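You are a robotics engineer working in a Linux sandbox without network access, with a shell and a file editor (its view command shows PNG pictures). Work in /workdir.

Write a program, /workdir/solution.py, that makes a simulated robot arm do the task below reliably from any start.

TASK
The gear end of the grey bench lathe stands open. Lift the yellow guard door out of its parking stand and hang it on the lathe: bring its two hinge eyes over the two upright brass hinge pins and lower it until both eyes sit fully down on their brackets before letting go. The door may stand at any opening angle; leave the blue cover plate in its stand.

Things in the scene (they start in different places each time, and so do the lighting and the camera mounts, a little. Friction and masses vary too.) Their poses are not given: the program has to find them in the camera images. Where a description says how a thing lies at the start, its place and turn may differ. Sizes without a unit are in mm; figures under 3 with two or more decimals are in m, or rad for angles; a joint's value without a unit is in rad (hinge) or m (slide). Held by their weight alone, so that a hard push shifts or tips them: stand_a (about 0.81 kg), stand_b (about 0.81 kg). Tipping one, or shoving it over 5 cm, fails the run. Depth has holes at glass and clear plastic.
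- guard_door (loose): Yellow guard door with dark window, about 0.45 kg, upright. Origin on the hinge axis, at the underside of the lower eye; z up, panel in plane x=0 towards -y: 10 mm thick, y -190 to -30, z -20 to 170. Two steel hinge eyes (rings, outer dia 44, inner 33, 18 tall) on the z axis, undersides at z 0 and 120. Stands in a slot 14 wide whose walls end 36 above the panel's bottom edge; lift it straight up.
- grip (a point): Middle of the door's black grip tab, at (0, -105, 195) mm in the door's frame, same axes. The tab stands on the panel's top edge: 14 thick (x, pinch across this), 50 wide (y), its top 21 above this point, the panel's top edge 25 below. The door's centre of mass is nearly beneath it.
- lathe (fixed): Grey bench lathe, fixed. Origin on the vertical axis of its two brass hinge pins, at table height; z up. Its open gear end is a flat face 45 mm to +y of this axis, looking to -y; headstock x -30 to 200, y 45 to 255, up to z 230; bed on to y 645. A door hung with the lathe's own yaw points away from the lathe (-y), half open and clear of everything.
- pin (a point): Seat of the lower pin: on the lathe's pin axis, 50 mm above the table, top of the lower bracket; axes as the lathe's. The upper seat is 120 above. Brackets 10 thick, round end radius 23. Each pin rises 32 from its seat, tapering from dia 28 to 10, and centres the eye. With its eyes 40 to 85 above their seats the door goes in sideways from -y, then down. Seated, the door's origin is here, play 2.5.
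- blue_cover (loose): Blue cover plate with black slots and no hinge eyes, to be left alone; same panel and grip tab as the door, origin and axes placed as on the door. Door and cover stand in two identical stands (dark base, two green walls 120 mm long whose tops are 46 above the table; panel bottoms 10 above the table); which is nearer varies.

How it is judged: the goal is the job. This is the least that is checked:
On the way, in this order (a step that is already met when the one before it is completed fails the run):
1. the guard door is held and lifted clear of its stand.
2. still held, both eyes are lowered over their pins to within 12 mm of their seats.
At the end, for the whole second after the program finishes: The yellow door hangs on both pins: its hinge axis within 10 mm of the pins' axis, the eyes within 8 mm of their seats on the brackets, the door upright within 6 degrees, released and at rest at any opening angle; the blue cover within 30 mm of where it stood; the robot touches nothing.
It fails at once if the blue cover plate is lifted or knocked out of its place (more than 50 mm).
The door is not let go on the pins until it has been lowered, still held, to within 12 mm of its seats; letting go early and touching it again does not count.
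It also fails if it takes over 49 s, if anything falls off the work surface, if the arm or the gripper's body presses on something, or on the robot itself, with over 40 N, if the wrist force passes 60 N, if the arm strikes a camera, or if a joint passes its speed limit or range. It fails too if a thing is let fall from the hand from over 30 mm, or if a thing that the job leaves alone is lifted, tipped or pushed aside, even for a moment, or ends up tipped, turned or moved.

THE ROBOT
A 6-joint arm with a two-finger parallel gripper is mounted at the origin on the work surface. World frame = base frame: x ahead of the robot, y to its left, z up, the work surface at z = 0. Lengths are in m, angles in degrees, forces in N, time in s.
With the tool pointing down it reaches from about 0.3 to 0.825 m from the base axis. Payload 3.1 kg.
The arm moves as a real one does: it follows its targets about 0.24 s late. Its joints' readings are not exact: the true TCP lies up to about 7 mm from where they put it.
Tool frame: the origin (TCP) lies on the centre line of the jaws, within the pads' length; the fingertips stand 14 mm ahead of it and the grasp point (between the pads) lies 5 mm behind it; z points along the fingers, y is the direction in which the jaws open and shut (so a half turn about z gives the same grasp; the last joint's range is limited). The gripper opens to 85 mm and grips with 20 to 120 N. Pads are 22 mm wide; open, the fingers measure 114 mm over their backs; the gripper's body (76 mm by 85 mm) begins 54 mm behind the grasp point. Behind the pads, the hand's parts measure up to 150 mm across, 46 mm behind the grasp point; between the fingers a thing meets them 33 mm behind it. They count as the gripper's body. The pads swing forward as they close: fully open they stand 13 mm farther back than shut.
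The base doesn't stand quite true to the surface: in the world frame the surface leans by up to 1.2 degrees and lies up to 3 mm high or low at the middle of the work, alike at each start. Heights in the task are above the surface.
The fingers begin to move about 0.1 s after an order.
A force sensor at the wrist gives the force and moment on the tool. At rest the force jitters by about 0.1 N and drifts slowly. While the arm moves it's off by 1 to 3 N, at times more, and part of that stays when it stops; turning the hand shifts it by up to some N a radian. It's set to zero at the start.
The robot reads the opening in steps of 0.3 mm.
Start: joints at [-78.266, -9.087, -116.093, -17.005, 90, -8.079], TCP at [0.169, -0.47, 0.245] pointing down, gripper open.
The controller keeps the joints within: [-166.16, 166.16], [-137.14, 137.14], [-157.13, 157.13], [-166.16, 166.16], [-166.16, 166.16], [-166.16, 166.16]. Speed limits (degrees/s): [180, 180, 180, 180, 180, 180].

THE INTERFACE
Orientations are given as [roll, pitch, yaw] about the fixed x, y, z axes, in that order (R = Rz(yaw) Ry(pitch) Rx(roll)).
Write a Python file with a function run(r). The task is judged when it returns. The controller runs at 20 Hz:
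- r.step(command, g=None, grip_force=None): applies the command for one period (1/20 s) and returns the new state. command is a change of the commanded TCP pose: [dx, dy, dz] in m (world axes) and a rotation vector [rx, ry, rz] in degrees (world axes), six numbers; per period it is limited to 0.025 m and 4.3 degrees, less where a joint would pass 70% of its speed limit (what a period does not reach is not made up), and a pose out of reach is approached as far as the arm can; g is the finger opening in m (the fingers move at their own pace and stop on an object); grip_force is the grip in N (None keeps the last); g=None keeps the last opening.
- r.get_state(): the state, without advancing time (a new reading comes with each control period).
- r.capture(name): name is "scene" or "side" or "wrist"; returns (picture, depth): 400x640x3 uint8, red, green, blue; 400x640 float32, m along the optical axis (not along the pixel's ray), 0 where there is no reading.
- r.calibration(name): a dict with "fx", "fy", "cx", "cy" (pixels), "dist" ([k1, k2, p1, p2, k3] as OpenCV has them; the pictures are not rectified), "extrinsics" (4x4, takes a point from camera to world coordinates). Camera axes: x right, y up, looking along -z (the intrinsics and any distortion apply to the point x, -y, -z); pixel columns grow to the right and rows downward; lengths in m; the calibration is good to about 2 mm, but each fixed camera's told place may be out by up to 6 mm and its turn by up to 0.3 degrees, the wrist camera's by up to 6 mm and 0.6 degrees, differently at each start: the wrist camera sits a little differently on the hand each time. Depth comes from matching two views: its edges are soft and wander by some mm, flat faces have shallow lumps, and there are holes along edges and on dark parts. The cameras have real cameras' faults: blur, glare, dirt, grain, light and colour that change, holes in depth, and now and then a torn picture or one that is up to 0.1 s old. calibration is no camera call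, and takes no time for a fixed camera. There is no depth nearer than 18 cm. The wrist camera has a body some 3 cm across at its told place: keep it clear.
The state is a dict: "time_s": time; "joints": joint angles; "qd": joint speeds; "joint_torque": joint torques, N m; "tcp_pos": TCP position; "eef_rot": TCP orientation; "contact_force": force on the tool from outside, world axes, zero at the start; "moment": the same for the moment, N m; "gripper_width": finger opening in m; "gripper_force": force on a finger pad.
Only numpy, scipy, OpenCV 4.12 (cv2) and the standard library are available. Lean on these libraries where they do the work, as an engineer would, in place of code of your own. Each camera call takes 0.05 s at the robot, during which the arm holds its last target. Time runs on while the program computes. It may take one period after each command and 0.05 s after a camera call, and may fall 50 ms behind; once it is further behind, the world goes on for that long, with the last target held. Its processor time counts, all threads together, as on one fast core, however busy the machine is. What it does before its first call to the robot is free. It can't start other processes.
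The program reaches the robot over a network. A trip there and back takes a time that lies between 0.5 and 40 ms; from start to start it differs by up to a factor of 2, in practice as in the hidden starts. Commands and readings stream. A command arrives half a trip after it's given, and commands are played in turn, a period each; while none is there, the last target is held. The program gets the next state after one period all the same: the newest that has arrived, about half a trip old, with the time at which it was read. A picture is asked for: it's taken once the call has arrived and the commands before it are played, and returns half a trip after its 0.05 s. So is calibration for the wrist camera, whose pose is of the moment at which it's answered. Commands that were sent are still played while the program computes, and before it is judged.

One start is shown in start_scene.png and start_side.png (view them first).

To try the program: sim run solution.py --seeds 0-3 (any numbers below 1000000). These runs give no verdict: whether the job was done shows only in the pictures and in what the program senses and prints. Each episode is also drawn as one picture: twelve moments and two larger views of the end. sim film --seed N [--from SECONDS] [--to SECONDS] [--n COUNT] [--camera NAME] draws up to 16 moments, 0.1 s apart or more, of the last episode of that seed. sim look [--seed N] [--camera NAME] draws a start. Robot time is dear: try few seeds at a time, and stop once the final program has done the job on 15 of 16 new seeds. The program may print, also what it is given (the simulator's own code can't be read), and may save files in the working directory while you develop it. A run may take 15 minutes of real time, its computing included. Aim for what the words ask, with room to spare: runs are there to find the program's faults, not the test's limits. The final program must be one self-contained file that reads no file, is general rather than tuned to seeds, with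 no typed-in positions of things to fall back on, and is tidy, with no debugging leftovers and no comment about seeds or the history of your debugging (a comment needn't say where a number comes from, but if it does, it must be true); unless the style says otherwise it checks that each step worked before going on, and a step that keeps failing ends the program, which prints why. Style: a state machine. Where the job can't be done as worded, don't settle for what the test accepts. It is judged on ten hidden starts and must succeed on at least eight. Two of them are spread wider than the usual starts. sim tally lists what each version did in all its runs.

View /workdir/start_scene.png

View /workdir/start_side.png

```bash
cd /workdir; ls -la; sim --help; sim run --help; sim look --help; sim film --help; nproc; python3 -c "import matplotlib"
```

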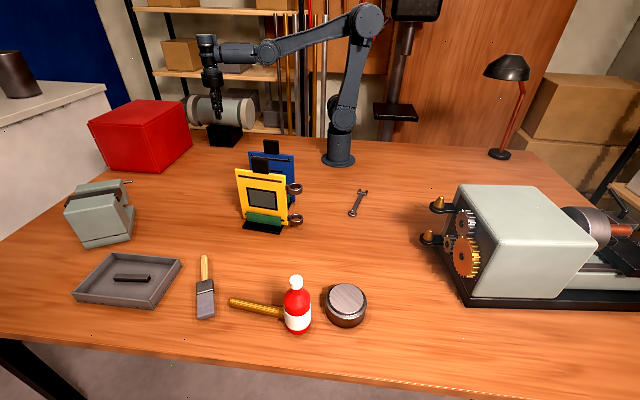

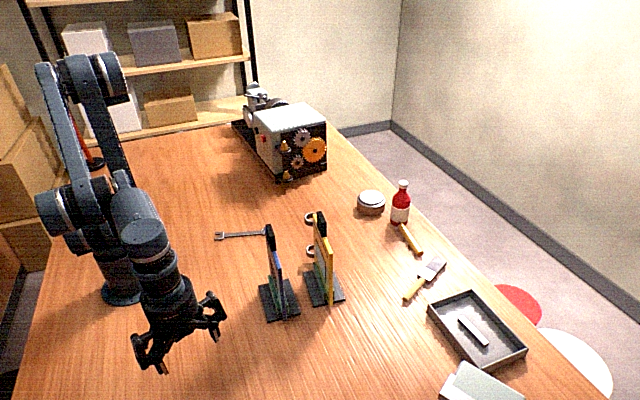

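```text
total 824
drwxr-xr-x  3 agent agent   4096 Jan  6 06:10 .
drwxr-xr-x 23 root  root    4096 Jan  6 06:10 ..
drwxr-xr-x  2 agent agent   4096 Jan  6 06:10 pics
-rw-r--r--  1 agent agent 313660 Jan  1  1970 start_scene.png
-rw-r--r--  1 agent agent 515948 Jan  1  1970 start_side.png
usage: sim [-h] {run,look,film,tally} ...

positional arguments:
  {run,look,film,tally}

options:
  -h, --help            show this help message and exit
usage: sim run [-h] [--seeds SEEDS] [--film] program

positional arguments:
  program

options:
  -h, --help     show this help message and exit
  --seeds SEEDS
  --film
usage: sim look [-h] [--seed SEED] [--camera CAMERA]

options:
  -h, --help       show this help message and exit
  --seed SEED
  --camera CAMERA
usage: sim film [-h] [--seed SEED] [--from START] [--to STOP] [--n N]
                [--camera CAMERA]

options:
  -h, --help       show this help message and exit
  --seed SEED
  --from START
  --to STOP
  --n N
  --camera CAMERA
4
Traceback (most recent call last):
  File "<string>", line 1, in <module>
    import matplotlib
ModuleNotFoundError: No module named 'matplotlib'
```

```bash
cd /workdir; for s in 1 2 3 4; do sim look --seed $s --camera scene; done; sim look --seed 1 --camera wrist; ls pics; sim tally
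cat > probe.py <<'E'
import numpy as np, pickle, time
def run(r):
    d={}
    for n in ("scene","side","wrist"):
        d[n]=(r.capture(n), r.calibration(n))
    d['s']=r.get_state()
    np.set_printoptions(precision=4,suppress=True)
    print(d['s'])
    for n in ("scene","side","wrist"): print(n,d[n][1])
    import os
    k=len([f for f in os.listdir('.') if f.startswith('d0_')])
    pickle.dump(d,open('d0_%d.pkl'%k,'wb'))
E
sim run probe.py --seeds 0-0; ls
```

```text
picture: /workdir/pics/look_1.png
picture: /workdir/pics/look_2.png
picture: /workdir/pics/look_3.png
picture: /workdir/pics/look_4.png
picture: /workdir/pics/look_5.png
look_1.png
look_2.png
look_3.png
look_4.png
look_5.png
no runs yet
seed 0: ran (1.5 s)
  peaks (forces smoothed over 0.04 s; joint_speed as a share of its limit): {'wrist_N': 0.05, 'joint_speed': 0.0}
  printed:
    {'time_s': 0.2, 'joints': array([ -78.5309,   -9.0863, -116.0972,  -16.5619,   89.9601,   -8.0782]), 'qd': array([-0.0487, -0.044 ,  0.0018, -0.0824,  0.0252,  0.0642]), 'joint_torque': array([  0.2947, -23.7811,  27.6219,  -4.6096,   0.0879,   0.0511]), 'tcp_pos': array([ 0.1668, -0.4695,  0.2437]), 'eef_rot': array([-179.9764,    0.4502,  -70.4524]), 'contact_force': array([-0.1434,  0.0315, -0.0591]), 'moment': array([ 0.0031, -0.0036,  0.0026]), 'gripper_force': 0.0, 'gripper_width': 0.08544900000000001}
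    scene {'fx': 280.5925925925926, 'fy': 280.5925925925926, 'cx': 319.5, 'cy': 199.5, 'dist': array([ 0.003 , -0.0001,  0.    ,  0.    ,  0.    ]), 'extrinsics': array([[-0.1305, -0.5858,  0.7999,  1.2002],
           [ 0.9914, -0.0748,  0.107 ,  0.0626],
           [-0.0028,  0.807 ,  0.5905,  0.6234],
           [ 0.    ,  0.    ,  0.    ,  1.    ]])}
    side {'fx': 390.11, 'fy': 389.63, 'cx': 318.37, 'cy': 201.48, 'dist': array([-0.0535,  0.0622,  0.    ,  0.0009, -0.0204]), 'extrinsics': array([[ 0.9474,  0.1849, -0.2614,  0.2612],
           [-0.3201,  0.5485, -0.7725, -0.9193],
           [ 0.0006,  0.8155,  0.5788,  0.8049],
           [ 0.    ,  0.    ,  0.    ,  1.    ]])}
    wrist {'fx': 268.5133333333333, 'fy': 268.5133333333333, 'cx': 319.5, 'cy': 199.5, 'dist': array([0., 0., 0., 0., 0.]), 'extrinsics': array([[-0.9426,  0.3185,  0.1008,  0.205 ],
           [-0.334 , -0.8972, -0.289 , -0.5373],
           [-0.0016, -0.306 ,  0.952 ,  0.3717],
           [ 0.    ,  0.    ,  0.    ,  1.    ]])}
1 run
d0_0.pkl
pics
probe.py
start_scene.png
start_side.png
```

```bash
cd /workdir; python3 -c "
import cv2,numpy as np
a=[cv2.imread('pics/look_%d.png'%i) for i in range(1,6)]
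print([x.shape for x in a])
cv2.imwrite('m.png',np.vstack([np.hstack(a[:2]),np.hstack(a[2:4])]))
"; ls pics
```

View /workdir/m.png

View /workdir/pics/look_5.png

```text
[(400, 640, 3), (400, 640, 3), (400, 640, 3), (400, 640, 3), (400, 640, 3)]
look_1.png
look_2.png
look_3.png
look_4.png
look_5.png
```

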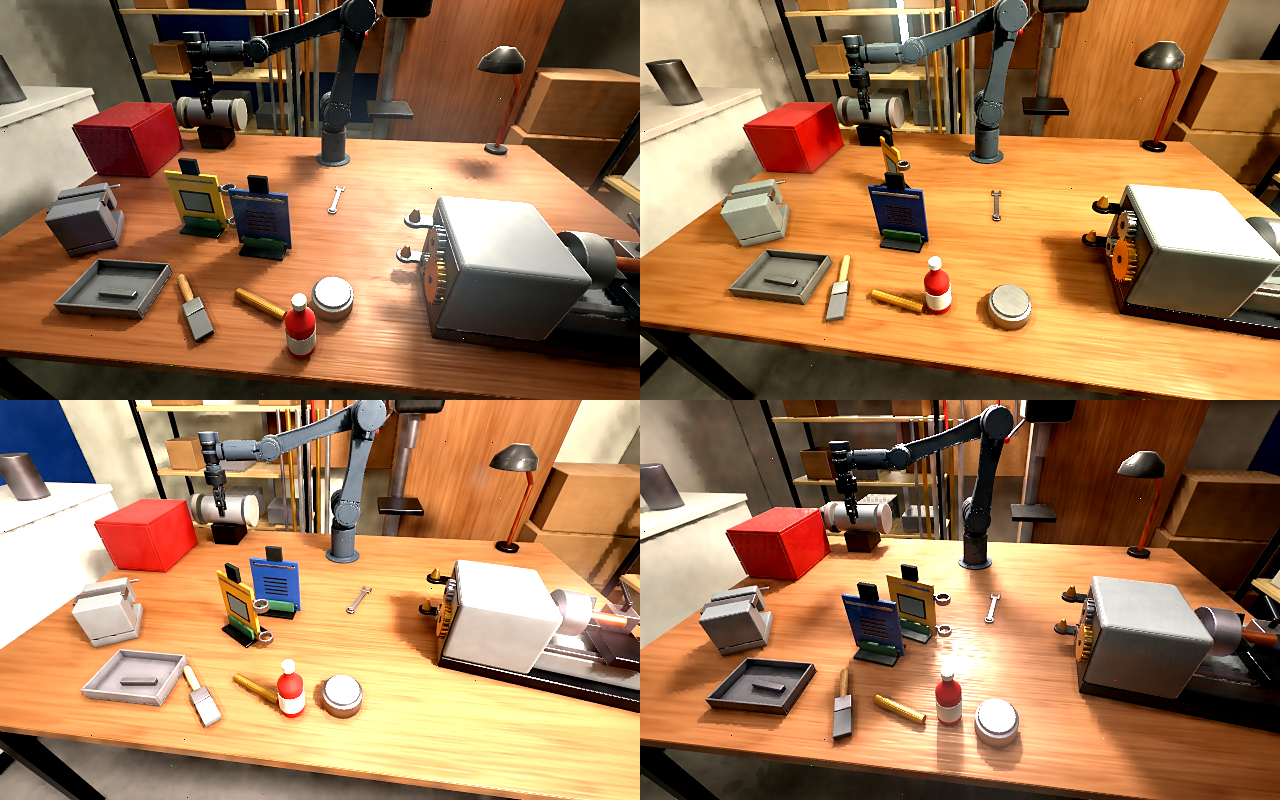

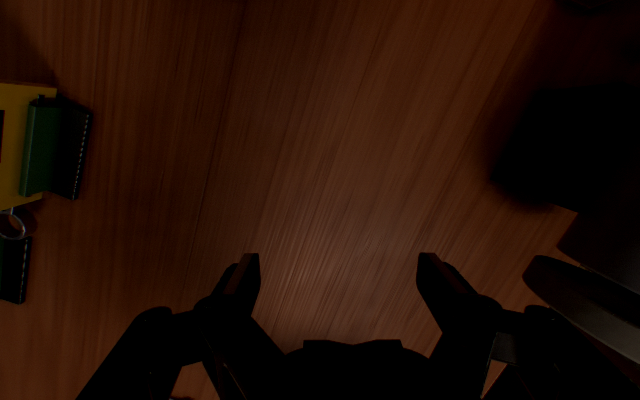

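```bash
cd /workdir; for s in 5 6 7 8 9 10 11 12 13 14 15 16; do sim look --seed $s --camera side >/dev/null; done; python3 -c "
import cv2,numpy as np
a=[cv2.imread('pics/look_%d.png'%i)[60:380,130:530] for i in range(6,18)]
cv2.imwrite('m.png',np.vstack([np.hstack(a[i:i+4]) for i in (0,4,8)]))
"
cat > util.py <<'E'
import numpy as np, cv2, pickle
np.set_printoptions(precision=4,suppress=True,linewidth=160)
def cloud(dep,c):
    K=np.array([[c['fx'],0,c['cx']],[0,c['fy'],c['cy']],[0,0,1]])
    u,v=np.meshgrid(np.arange(640.),np.arange(400.))
    n=cv2.undistortPoints(np.stack([u,v],-1).reshape(-1,1,2),K,np.array(c['dist'])).reshape(400,640,2)
    p=np.stack([n[...,0]*dep,-n[...,1]*dep,-dep],-1)
    E=np.array(c['extrinsics'])
    return p@E[:3,:3].T+E[:3,3]
def top(img,P,dep,x0=0.1,x1=0.95,y0=-0.6,y1=0.7,res=0.002):
    m=(dep>0)&(P[...,0]>x0)&(P[...,0]<x1)&(P[...,1]>y0)&(P[...,1]<y1)&(P[...,2]<0.3)
    p=P[m];c=img[m];o=np.argsort(p[:,2]);p=p[o];c=c[o]
    out=np.zeros((int((x1-x0)/res)+1,int((y1-y0)/res)+1,3),np.uint8)
    out[((p[:,0]-x0)/res).astype(int),((p[:,1]-y0)/res).astype(int)]=c[:,::-1]
    return out
def hv(P,dep,lo=-0.02,hi=0.25):
    h=cv2.applyColorMap(np.clip((P[...,2]-lo)/(hi-lo)*255,0,255).astype(np.uint8),cv2.COLORMAP_TURBO);h[dep==0]=0
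    return h
E
python3 -c "
from util import *
d=pickle.load(open('d0_0.pkl','rb'))
o=[];t=[]
for n in ('scene','side'):
    (im,dep),c=d[n];P=cloud(dep,c);o.append(hv(P,dep));t.append(top(im,P,dep)[:,:640])
cv2.imwrite('m2.png',np.vstack([np.hstack(o),np.hstack(t)]))
"
```

View /workdir/m.png

View /workdir/m2.png

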